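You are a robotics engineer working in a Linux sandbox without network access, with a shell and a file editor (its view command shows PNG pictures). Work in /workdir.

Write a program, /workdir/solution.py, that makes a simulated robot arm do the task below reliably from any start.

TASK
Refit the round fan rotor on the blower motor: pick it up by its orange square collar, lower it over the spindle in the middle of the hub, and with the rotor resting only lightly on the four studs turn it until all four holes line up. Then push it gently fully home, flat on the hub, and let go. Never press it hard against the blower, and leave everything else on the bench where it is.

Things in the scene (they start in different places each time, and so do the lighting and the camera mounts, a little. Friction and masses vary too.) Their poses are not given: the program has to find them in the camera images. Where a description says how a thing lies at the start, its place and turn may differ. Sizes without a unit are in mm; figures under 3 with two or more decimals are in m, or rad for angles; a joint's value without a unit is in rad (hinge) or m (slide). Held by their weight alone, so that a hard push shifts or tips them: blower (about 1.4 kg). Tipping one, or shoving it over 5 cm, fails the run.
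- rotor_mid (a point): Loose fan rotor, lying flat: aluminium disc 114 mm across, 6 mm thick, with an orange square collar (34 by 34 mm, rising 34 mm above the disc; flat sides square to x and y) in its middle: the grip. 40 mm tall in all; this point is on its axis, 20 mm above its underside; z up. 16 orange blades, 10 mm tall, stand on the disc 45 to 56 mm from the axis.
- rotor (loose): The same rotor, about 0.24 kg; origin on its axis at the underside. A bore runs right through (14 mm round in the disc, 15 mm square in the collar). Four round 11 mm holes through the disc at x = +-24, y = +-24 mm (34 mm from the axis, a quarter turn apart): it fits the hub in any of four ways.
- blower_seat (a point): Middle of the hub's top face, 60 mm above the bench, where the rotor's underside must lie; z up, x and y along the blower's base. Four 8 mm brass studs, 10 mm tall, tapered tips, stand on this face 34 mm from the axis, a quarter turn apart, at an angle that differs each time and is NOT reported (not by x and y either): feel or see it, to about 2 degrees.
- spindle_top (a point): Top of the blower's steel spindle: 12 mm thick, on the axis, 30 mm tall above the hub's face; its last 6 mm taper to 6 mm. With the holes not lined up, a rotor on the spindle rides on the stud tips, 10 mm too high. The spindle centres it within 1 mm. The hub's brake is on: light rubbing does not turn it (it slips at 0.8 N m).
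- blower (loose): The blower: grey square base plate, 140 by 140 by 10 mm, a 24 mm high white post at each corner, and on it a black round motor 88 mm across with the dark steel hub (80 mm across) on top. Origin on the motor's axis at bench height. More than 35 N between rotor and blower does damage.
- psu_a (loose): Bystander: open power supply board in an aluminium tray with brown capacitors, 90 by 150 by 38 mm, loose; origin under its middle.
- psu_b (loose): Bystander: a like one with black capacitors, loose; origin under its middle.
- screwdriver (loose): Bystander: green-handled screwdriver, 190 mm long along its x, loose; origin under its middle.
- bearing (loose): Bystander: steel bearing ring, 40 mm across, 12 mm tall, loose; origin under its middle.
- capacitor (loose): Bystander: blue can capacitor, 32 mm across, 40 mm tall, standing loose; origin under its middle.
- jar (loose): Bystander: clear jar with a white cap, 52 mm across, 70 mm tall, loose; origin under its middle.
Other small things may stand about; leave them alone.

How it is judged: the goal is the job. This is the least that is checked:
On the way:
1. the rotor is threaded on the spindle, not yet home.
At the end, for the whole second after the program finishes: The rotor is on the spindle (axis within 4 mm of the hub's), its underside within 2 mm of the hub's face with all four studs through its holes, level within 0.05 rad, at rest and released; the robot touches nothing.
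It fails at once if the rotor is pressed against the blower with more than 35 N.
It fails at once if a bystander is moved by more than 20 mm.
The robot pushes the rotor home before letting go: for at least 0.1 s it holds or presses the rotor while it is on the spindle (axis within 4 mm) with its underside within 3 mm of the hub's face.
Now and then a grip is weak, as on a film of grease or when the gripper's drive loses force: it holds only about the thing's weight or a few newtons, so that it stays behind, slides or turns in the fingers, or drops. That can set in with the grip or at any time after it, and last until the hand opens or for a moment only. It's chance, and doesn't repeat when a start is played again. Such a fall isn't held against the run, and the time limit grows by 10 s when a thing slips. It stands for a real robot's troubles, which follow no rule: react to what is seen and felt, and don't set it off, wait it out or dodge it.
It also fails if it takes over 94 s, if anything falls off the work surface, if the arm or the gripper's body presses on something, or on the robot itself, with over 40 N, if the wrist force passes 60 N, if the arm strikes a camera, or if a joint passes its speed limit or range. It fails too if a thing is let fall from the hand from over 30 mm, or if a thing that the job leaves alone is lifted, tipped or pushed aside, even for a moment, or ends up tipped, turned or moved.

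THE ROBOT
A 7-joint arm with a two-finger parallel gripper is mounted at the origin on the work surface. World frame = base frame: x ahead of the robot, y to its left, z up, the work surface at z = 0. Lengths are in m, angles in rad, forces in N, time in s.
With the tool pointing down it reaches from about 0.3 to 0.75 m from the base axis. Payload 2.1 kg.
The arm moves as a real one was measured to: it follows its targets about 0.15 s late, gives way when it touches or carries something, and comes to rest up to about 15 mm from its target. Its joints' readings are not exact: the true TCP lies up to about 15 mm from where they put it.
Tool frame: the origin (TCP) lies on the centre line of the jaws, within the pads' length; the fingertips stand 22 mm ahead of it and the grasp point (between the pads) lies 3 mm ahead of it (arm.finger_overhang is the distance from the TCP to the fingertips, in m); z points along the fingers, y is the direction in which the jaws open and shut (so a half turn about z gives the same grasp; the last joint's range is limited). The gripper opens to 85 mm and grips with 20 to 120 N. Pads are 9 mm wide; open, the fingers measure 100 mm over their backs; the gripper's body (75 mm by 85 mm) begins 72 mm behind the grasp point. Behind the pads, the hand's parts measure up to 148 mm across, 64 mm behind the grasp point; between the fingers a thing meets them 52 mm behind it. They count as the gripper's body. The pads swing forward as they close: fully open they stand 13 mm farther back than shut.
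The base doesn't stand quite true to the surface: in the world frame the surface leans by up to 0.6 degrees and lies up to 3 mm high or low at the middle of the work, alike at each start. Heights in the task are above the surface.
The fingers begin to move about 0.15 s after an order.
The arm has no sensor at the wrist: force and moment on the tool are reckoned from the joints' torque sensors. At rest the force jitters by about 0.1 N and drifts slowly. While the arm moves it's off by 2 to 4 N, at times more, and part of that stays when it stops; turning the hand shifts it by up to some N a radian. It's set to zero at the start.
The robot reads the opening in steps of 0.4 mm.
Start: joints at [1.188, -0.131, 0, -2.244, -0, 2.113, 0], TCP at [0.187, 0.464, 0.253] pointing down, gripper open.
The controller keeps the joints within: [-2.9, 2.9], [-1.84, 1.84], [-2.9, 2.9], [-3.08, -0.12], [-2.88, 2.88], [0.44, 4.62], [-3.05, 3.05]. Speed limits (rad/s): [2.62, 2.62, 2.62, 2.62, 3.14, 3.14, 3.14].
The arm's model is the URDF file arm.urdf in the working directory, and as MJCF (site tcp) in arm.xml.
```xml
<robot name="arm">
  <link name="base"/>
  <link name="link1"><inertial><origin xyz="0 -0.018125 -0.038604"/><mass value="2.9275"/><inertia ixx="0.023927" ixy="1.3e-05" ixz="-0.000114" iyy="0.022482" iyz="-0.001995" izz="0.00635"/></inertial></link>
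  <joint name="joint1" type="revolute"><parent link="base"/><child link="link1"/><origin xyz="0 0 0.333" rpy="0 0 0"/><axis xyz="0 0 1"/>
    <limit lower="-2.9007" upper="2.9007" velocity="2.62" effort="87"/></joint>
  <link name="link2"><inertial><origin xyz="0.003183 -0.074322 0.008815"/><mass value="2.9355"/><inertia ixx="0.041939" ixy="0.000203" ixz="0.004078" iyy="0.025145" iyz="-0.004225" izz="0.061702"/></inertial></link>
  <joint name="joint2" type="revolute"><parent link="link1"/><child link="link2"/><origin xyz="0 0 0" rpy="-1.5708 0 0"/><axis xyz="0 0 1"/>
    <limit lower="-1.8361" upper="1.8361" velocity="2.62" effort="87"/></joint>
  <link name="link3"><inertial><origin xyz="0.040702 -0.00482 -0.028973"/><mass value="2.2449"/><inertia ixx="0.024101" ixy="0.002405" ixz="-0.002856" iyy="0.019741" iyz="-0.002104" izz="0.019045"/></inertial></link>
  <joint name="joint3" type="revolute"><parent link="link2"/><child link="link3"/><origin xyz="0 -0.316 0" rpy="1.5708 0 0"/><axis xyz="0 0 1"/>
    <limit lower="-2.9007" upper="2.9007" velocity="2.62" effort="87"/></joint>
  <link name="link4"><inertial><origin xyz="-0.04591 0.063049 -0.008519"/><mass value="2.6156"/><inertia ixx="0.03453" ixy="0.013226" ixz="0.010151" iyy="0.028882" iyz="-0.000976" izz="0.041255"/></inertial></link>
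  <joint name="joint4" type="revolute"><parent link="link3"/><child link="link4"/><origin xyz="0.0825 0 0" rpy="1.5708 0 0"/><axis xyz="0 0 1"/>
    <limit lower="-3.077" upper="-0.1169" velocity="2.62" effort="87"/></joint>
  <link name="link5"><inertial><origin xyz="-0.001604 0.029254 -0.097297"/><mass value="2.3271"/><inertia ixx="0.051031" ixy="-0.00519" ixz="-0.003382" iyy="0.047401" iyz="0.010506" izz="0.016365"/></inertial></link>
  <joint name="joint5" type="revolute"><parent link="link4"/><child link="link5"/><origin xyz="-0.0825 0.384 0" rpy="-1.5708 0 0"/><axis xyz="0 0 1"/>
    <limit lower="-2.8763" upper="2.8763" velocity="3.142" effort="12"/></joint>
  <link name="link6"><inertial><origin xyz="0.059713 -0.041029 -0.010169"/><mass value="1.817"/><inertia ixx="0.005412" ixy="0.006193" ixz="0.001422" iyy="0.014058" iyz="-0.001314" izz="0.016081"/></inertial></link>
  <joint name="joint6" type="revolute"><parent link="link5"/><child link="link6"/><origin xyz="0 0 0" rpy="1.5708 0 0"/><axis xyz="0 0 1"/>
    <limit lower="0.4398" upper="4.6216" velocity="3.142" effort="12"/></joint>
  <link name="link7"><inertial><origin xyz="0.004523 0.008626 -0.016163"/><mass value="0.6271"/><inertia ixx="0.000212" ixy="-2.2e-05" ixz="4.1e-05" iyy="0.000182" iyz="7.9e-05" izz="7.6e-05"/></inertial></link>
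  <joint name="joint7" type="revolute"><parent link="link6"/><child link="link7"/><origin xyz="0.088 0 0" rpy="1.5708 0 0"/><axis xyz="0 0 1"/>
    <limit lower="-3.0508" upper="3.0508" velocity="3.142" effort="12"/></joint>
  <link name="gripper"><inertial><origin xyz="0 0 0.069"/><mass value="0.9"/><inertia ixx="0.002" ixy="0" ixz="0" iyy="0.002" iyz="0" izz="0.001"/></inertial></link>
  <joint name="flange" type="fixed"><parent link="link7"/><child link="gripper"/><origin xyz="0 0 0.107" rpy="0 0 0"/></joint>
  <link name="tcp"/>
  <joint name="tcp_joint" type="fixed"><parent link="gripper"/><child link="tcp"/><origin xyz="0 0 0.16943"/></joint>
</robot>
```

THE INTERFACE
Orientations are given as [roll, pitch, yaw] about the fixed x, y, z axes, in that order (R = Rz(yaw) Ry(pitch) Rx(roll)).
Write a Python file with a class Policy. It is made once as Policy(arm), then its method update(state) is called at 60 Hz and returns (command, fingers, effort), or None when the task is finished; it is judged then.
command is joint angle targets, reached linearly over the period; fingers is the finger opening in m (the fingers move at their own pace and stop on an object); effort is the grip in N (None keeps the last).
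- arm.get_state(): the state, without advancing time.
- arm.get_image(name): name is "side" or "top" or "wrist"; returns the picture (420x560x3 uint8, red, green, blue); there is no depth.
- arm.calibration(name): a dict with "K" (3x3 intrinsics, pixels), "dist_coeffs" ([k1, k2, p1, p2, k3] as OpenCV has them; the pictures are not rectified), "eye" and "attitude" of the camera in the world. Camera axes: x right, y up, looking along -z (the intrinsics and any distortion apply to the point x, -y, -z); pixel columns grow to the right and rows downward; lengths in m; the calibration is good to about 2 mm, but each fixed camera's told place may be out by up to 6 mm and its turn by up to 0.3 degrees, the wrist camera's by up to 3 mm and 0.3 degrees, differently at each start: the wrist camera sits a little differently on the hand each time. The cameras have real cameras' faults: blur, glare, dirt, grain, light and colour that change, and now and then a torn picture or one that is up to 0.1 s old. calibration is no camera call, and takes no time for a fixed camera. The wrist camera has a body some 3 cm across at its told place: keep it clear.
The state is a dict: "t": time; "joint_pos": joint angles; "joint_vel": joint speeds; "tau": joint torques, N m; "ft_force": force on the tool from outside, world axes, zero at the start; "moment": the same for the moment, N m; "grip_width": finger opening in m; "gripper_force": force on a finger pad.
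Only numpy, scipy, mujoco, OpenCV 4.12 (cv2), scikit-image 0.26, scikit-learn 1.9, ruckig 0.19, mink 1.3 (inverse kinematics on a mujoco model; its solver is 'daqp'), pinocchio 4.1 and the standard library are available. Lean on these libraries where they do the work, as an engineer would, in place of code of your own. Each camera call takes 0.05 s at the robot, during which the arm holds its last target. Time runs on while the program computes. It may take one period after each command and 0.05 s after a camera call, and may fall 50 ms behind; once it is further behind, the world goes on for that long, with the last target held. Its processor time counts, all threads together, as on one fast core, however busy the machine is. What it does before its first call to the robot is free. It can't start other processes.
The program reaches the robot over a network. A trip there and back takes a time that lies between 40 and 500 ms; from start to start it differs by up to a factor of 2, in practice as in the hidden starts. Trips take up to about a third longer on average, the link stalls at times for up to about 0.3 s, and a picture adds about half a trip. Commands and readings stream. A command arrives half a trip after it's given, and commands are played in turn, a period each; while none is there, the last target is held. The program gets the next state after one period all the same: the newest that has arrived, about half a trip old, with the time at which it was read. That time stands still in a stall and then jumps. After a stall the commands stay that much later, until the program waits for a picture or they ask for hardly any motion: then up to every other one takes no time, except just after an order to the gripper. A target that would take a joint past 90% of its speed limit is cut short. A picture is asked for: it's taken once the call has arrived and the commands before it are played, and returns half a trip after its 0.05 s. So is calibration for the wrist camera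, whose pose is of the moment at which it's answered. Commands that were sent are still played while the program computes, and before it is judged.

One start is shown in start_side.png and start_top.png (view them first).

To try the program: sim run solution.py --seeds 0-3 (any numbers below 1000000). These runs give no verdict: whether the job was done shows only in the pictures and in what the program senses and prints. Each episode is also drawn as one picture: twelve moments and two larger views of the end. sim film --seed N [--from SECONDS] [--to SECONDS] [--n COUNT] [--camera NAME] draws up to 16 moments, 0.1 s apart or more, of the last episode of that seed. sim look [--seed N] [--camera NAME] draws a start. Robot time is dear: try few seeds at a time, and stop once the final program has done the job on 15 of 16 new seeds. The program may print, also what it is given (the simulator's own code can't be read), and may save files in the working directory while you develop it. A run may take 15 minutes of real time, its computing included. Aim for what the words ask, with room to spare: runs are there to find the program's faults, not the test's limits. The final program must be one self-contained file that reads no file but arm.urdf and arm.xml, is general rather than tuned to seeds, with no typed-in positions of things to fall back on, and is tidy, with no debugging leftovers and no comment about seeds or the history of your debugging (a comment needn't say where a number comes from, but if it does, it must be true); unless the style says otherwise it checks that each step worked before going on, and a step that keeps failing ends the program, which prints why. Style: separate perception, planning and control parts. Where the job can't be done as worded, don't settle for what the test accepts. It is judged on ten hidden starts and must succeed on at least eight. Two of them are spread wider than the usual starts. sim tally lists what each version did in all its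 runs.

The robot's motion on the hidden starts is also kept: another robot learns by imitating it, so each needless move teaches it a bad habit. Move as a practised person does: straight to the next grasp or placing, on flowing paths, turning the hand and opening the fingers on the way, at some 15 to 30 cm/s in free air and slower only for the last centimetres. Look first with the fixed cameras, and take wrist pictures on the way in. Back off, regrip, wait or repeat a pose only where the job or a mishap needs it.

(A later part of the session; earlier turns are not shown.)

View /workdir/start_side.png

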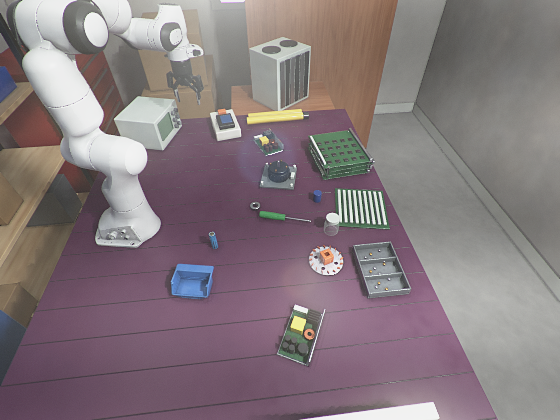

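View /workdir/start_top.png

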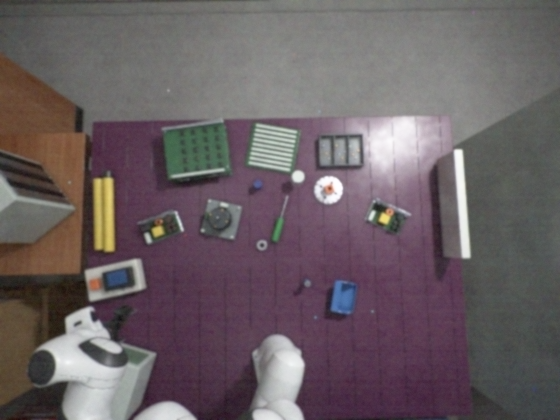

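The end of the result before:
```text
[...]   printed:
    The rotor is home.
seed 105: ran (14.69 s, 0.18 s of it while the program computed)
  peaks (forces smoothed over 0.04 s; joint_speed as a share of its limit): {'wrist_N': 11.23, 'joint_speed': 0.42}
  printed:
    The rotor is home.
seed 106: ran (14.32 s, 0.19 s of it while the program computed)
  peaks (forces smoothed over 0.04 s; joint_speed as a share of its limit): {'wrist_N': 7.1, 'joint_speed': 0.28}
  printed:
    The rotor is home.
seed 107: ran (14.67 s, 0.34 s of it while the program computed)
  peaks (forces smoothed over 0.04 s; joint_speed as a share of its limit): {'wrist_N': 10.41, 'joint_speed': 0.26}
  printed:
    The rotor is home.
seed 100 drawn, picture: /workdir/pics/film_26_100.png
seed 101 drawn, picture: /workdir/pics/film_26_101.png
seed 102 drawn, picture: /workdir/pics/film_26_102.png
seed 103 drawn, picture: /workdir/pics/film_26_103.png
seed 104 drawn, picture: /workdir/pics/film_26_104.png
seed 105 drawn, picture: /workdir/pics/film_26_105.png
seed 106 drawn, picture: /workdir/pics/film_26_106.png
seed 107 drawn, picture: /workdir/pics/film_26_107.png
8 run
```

```bash
cd /workdir; cat > dev/ends.py <<'E'
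import cv2,sys,glob,numpy as np
T=[]
for s in sys.argv[1:]:
    f=sorted(glob.glob(f'/workdir/pics/film_*_{s}.png'),key=lambda p:int(p.split('_')[-2]))[-1]; im=cv2.imread(f)[675:]
    t=np.hstack([im[60:380,140:460],cv2.resize(im[100:380,680:1120],(503,320))]); cv2.putText(t,s,(5,20),0,.7,(0,255,255),2); T.append(t)
cv2.imwrite('/workdir/m.png',np.vstack([np.hstack(T[i:i+2]) for i in range(0,len(T),2)]))
E
python3 dev/ends.py $(seq 100 107)
```

View /workdir/m.png

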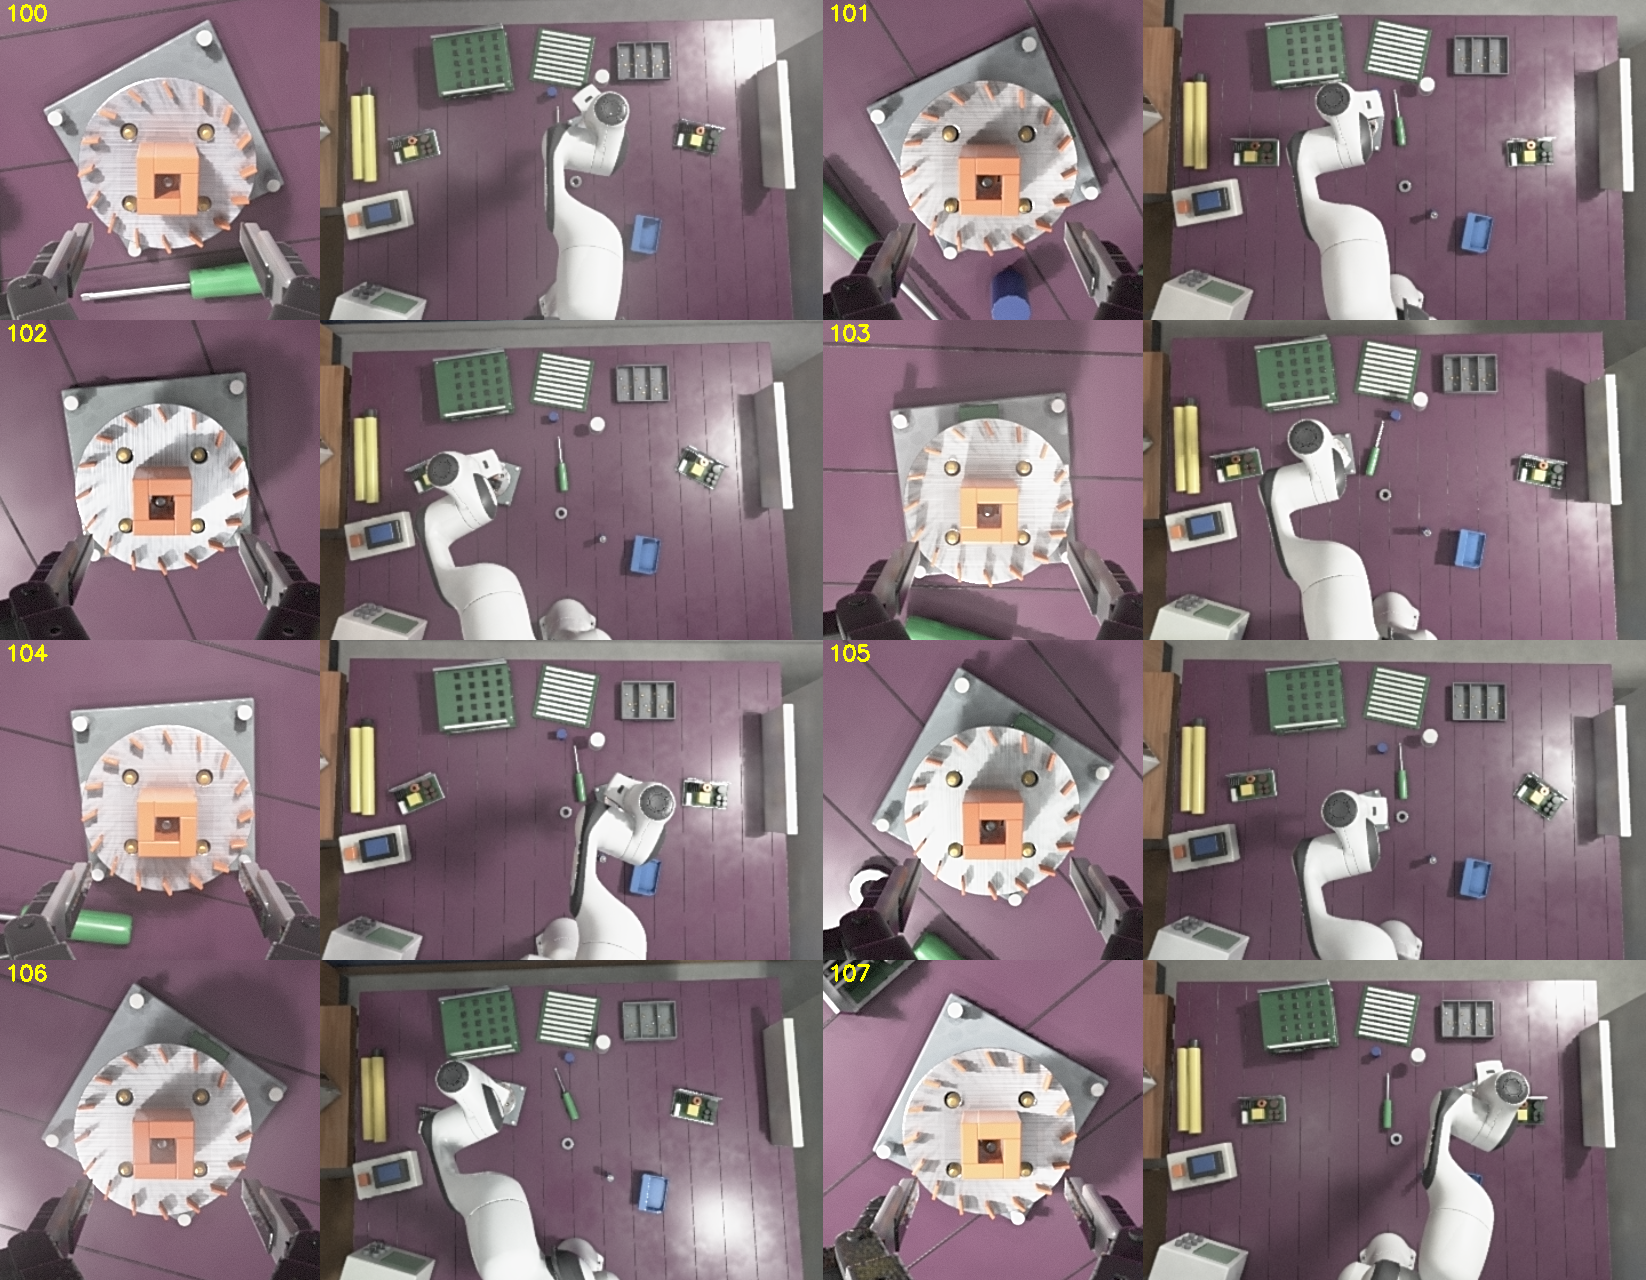

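```bash
cd /workdir; (cat trial.py dev/faultC.py dev/faultA.py; echo 'ERR=10; TRIG=lambda s: np.hypot(*(s.rotor-s.blower)[:2,3])<0.075 and s.rotor[2,3]>.1; DUR=0.35') > trialC.py; sim run trialC.py --seeds 7 | grep -v -e 'pic err' -e '     fit'
```

```text
seed 7: ran (17.58 s, 1.06 s of it while the program computed)
  peaks (forces smoothed over 0.04 s; joint_speed as a share of its limit): {'wrist_N': 11.3, 'joint_speed': 0.61}
  printed:
    0.05 mount [ -72.3    3.6 -149.6][-15.  -0. -90.]
    0.05 survey [424.6 -63.7   0. ][0. 0. 0.] [416.3 260.4   0. ][ 0.   0.  11.2] 56.50
    7.29 look [ 82.2 -39.8  58.3][ 0.3  0.4 -3.9] [ 1.1  1.4 33.6][179.3  -0.2  -0. ]
    7.29 studs 52.00 60.14
    7.85 DROP [427.5 182.1 122.3][  0.5  -0.2 -67.1]
    8.12 WEAK 5.50 33.86
    Trying again: the rotor slipped out of the fingers.
    9.95 mount [ -72.3    3.6 -149.6][-15.  -0. -90.]
    9.95 recover [428. 260.   0.][0. 0. 0.] 0.49 [429.9 255.1 110.8][  0.6  -0.5 -68.2]
    14.82 look [0.7 1.1 0.5][  0.2  -0.1 -10.2] [ 2.2  1.3 34.5][179.8   0.   -0.7]
    14.82 pressed 1.97
    16.23 look [0.4 0.9 0.9][ -0.2  -0.7 -10.2] None
    The rotor is home.
    saved 16
seed 7 drawn, picture: /workdir/pics/film_27_7.png
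1 run
```

```bash
cd /workdir; (cat trial.py dev/faultA.py; echo ERR=-14) > trialA.py; sim run trialA.py --seeds 14 | grep -v -e 'pic err' -e '     fit'; sim run solution.py --seeds 108-115 | grep -v drawn; python3 dev/ends.py $(seq 108 115)
```

View /workdir/m.png

```text
seed 14: ran (26.93 s, 0.32 s of it while the program computed)
  peaks (forces smoothed over 0.04 s; joint_speed as a share of its limit): {'wrist_N': 13.19, 'joint_speed': 0.23}
  printed:
    0.07 mount [ -72.3    3.6 -149.6][-15.  -0. -90.]
    0.07 survey [546.  149.8   0. ][ 0.   0.  22.5] [ 460. -340.    0.][ 0.   0.  11.3] 50.00
    7.59 look [68.8 66.4 59.1][ 1.4  1.  -2.5] [ 0.6  0.  35.5][179.1  -1.3  -0.5]
    7.59 studs 46.00 72.35
    9.03 look [-0.3 -1.  43.8][-0.2  0.2 -0.2] [ 0.6 -0.2 35.4][179.5  -1.5  -0.4]
    10.88 look [ 0.  -0.4 11.3][ 0.4 -2.1 -0. ] [ 1.8 -0.  34.3][179.    0.6  -0.3]
    10.88 pressed 12.79
    22.15 sank [-0.7 -1.9  9.6][  0.1  -1.2 -72.8]
    24.00 look [ 0.  -0.   1.4][ -0.7  -1.1 -73.9] [ 1.7 -0.1 33.9][179.7   1.   -0. ]
    24.00 pressed 9.43
    25.50 look [0.  0.4 0.8][ -1.3  -0.1 -74.1] None
    The rotor is home.
    saved 17
seed 14 drawn, picture: /workdir/pics/film_28_14.png
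1 run
seed 108: ran (13.77 s, 0.13 s of it while the program computed)
  peaks (forces smoothed over 0.04 s; joint_speed as a share of its limit): {'wrist_N': 12.46, 'joint_speed': 0.26}
  printed:
    The rotor is home.
seed 109: ran (14.77 s, 0.13 s of it while the program computed)
  peaks (forces smoothed over 0.04 s; joint_speed as a share of its limit): {'wrist_N': 10.17, 'joint_speed': 0.53}
  printed:
    The rotor is home.
seed 110: ran (14.38 s, 0.31 s of it while the program computed)
  peaks (forces smoothed over 0.04 s; joint_speed as a share of its limit): {'wrist_N': 8.72, 'joint_speed': 0.54}
  printed:
    The rotor is home.
seed 111: ran (13.73 s, 0.15 s of it while the program computed)
  peaks (forces smoothed over 0.04 s; joint_speed as a share of its limit): {'wrist_N': 9.98, 'joint_speed': 0.43}
  printed:
    The rotor is home.
seed 112: ran (12.76 s, 0.38 s of it while the program computed)
  peaks (forces smoothed over 0.04 s; joint_speed as a share of its limit): {'wrist_N': 10.87, 'joint_speed': 0.23}
  printed:
    The rotor is home.
seed 113: ran (12.62 s, 0.28 s of it while the program computed)
  peaks (forces smoothed over 0.04 s; joint_speed as a share of its limit): {'wrist_N': 11.24, 'joint_speed': 0.64}
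  printed:
    The rotor is home.
seed 114: ran (15.41 s, 0.25 s of it while the program computed)
  peaks (forces smoothed over 0.04 s; joint_speed as a share of its limit): {'wrist_N': 10.32, 'joint_speed': 0.35}
  printed:
    The rotor is home.
seed 115: ran (14.77 s, 0.22 s of it while the program computed)
  peaks (forces smoothed over 0.04 s; joint_speed as a share of its limit): {'wrist_N': 11.23, 'joint_speed': 0.37}
  printed:
    The rotor is home.
8 run
```

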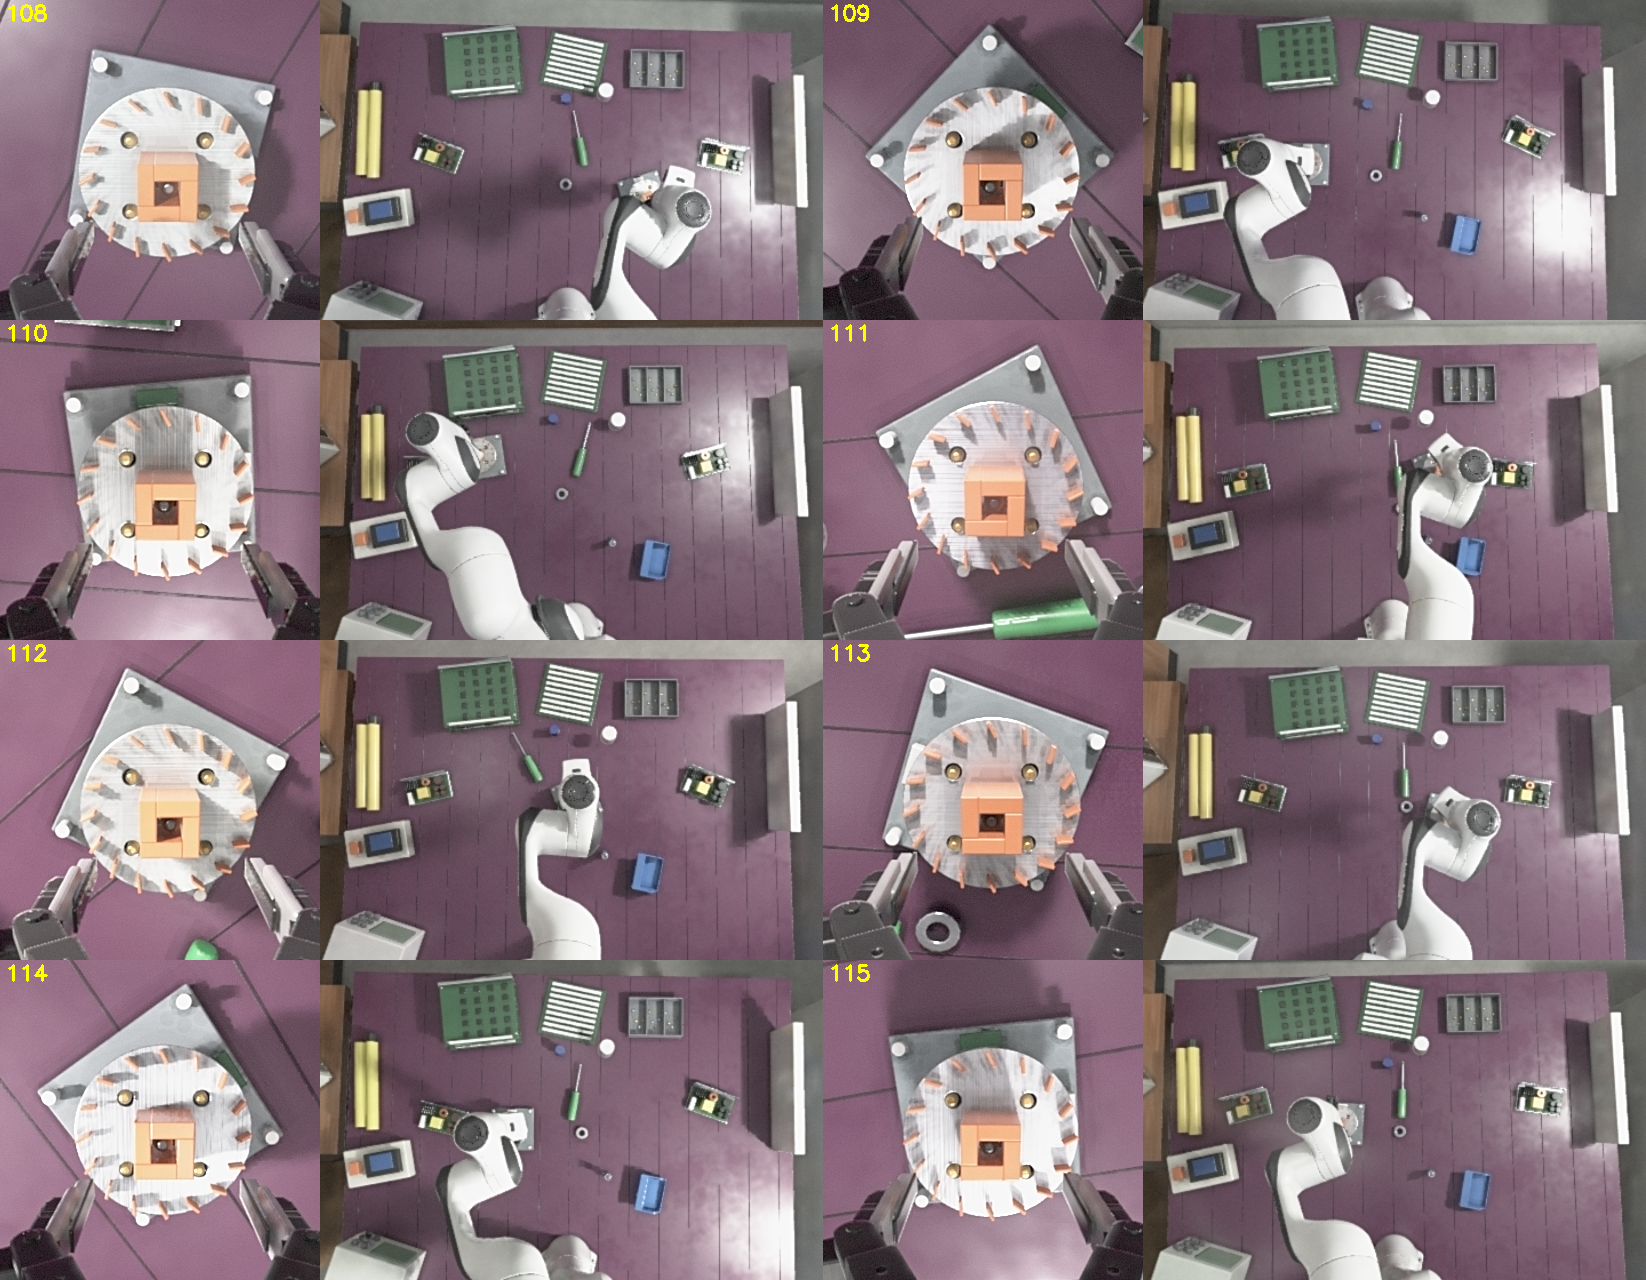

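```bash
cd /workdir; grep -n -i -E 'DBG|note\(|seed|pickle' solution.py; wc -l solution.py; rm -f trial*.py m.png; sim tally
```

```text
997 solution.py
versions 1-4: 5 runs
version 5, trial.py: 4 runs, on seeds 6,9,11,17; peak wrist force 13 N, highest fall 0 mm, largest shift of a thing to be left alone 0 mm
version 6, trialA.py: 1 runs, on seeds 3; peak wrist force 12 N, highest fall 0 mm, largest shift of a thing to be left alone 0 mm
version 7, trialB.py: 1 runs, on seeds 4; peak wrist force 8 N, highest fall 0 mm, largest shift of a thing to be left alone 0 mm
version 8, trialC.py: 1 runs, on seeds 5; peak wrist force 10 N, highest fall 0 mm, largest shift of a thing to be left alone 0 mm
version 9, trialD.py: 1 runs, on seeds 4; peak wrist force 8 N, highest fall 61 mm, largest shift of a thing to be left alone 40 mm
version 10, trialC.py: 1 runs, on seeds 7; peak wrist force 7 N, highest fall 7 mm, largest shift of a thing to be left alone 0 mm
version 11, trialD.py: 1 runs, on seeds 8; peak wrist force 7 N, highest fall 48 mm, largest shift of a thing to be left alone 0 mm
version 12, trialB.py: 1 runs, on seeds 12; peak wrist force 13 N, highest fall 8 mm, largest shift of a thing to be left alone 0 mm
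version 13, trialC.py: 2 runs, on seeds 8,13; peak wrist force 9 N, highest fall 39 mm, largest shift of a thing to be left alone 0 mm
version 14, solution.py as it stands: 16 runs, on seeds 100-115; peak wrist force 12 N, highest fall 0 mm, largest shift of a thing to be left alone 0 mm
version 15, trialC.py: 1 runs, on seeds 7; peak wrist force 11 N, highest fall 7 mm, largest shift of a thing to be left alone 0 mm
version 16, trialA.py: 1 runs, on seeds 14; peak wrist force 13 N, highest fall 0 mm, largest shift of a thing to be left alone 0 mm
```

```bash
cd /workdir; sim film --seed 4 --from 7.4 --to 14.9 --n 16 --camera side; python3 -c "
import cv2,glob,os
f=max(glob.glob('pics/part_*_4.png'),key=os.path.getmtime); im=cv2.imread(f); h,w=im.shape[0]//4,im.shape[1]//4
import numpy as np
T=[cv2.resize(im[r*h+int(.3*h):r*h+int(.72*h),c*w+int(.35*w):c*w+int(.72*w)],(440,370),interpolation=cv2.INTER_CUBIC) for r in range(4) for c in range(4)]
cv2.imwrite('pics/drop.png',np.vstack([np.hstack(T[i:i+4]) for i in range(0,16,4)])); print(im.shape)"
```

View /workdir/pics/drop.png

```text
picture: /workdir/pics/part_1_4.png
(900, 1200, 3)
```

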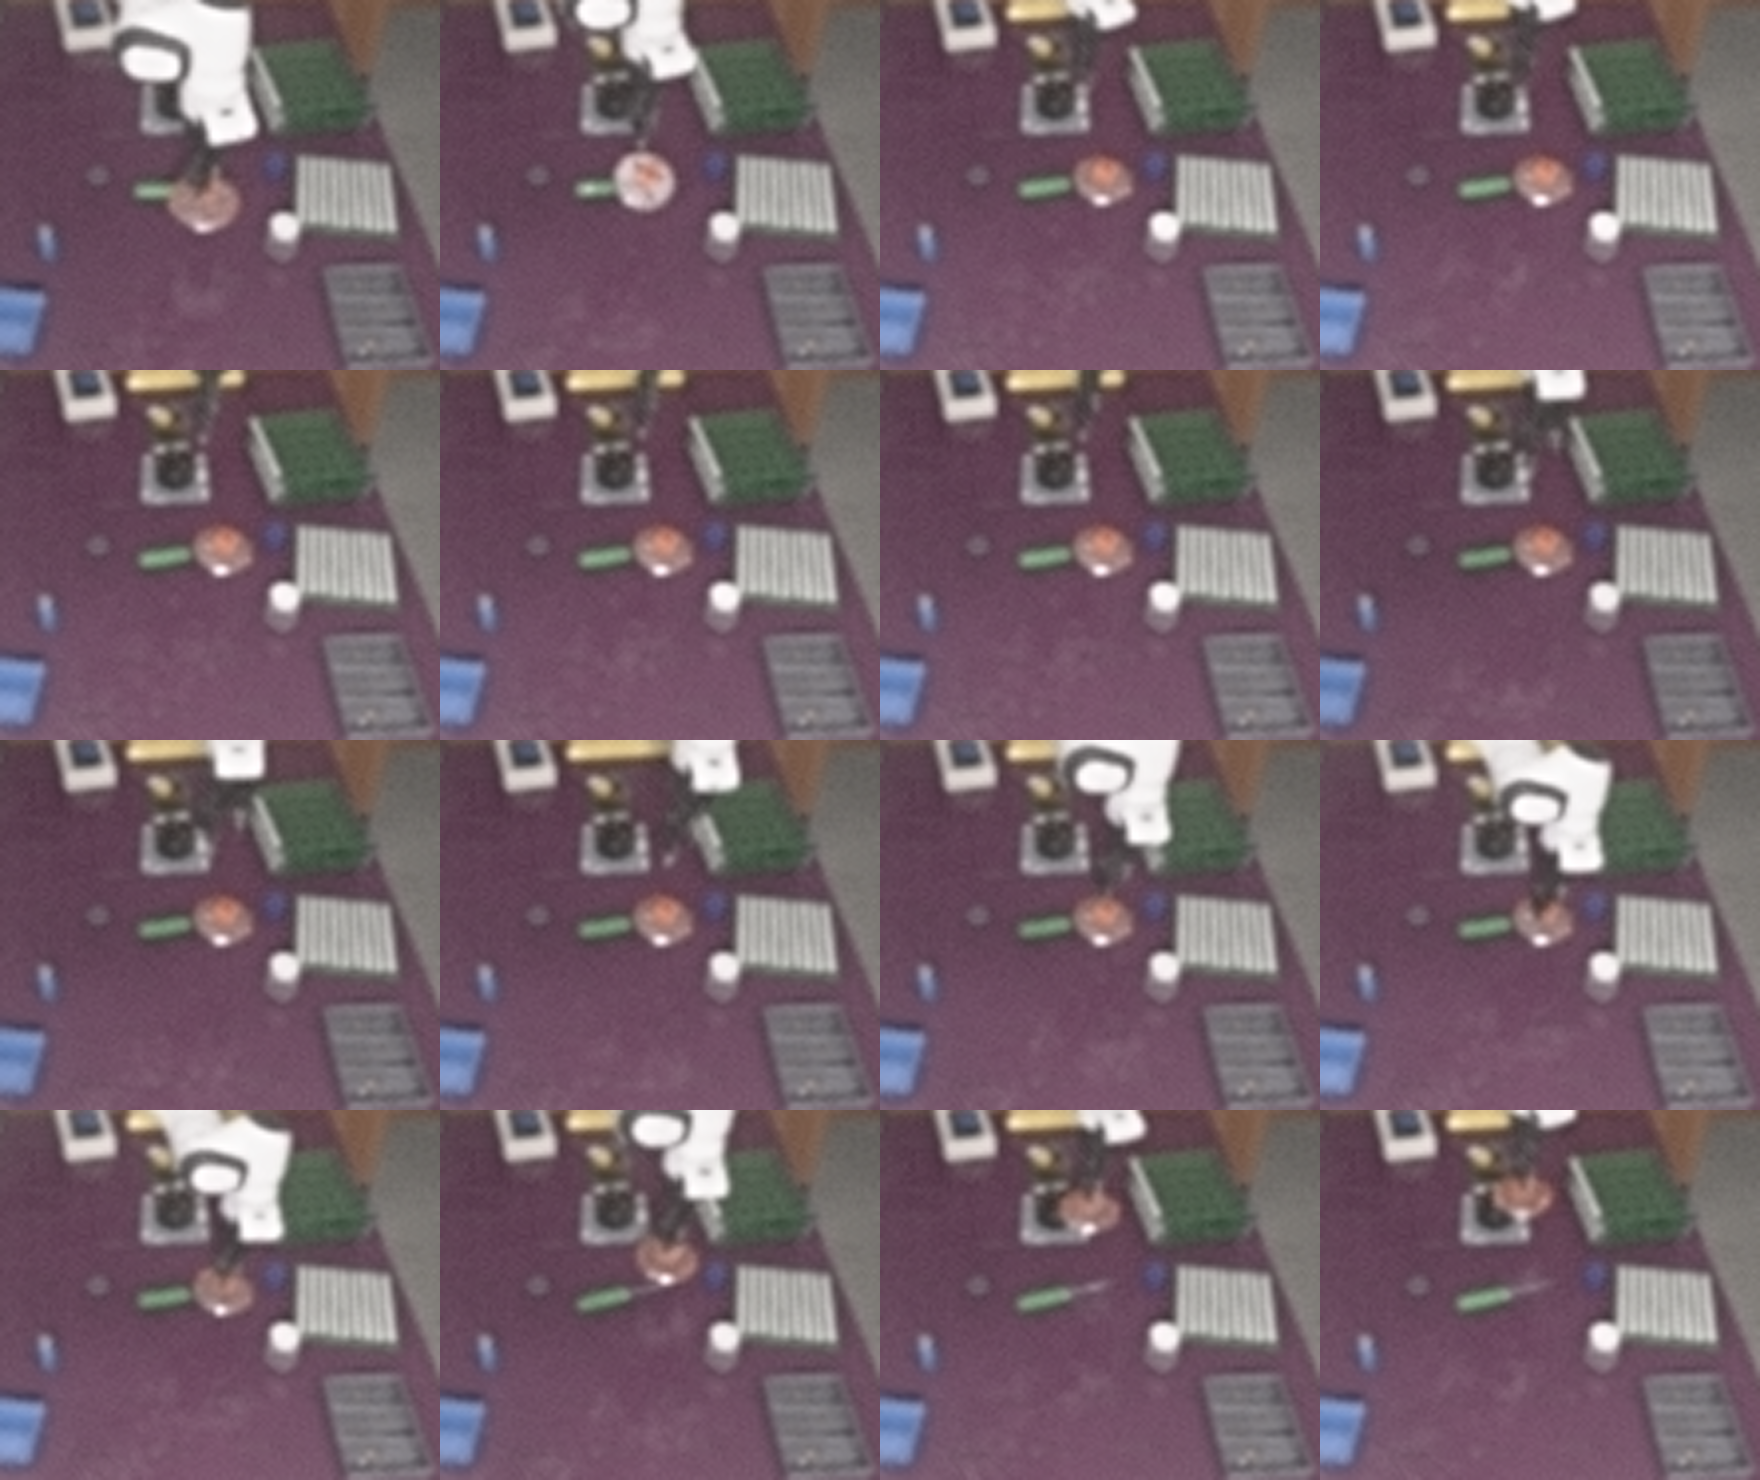

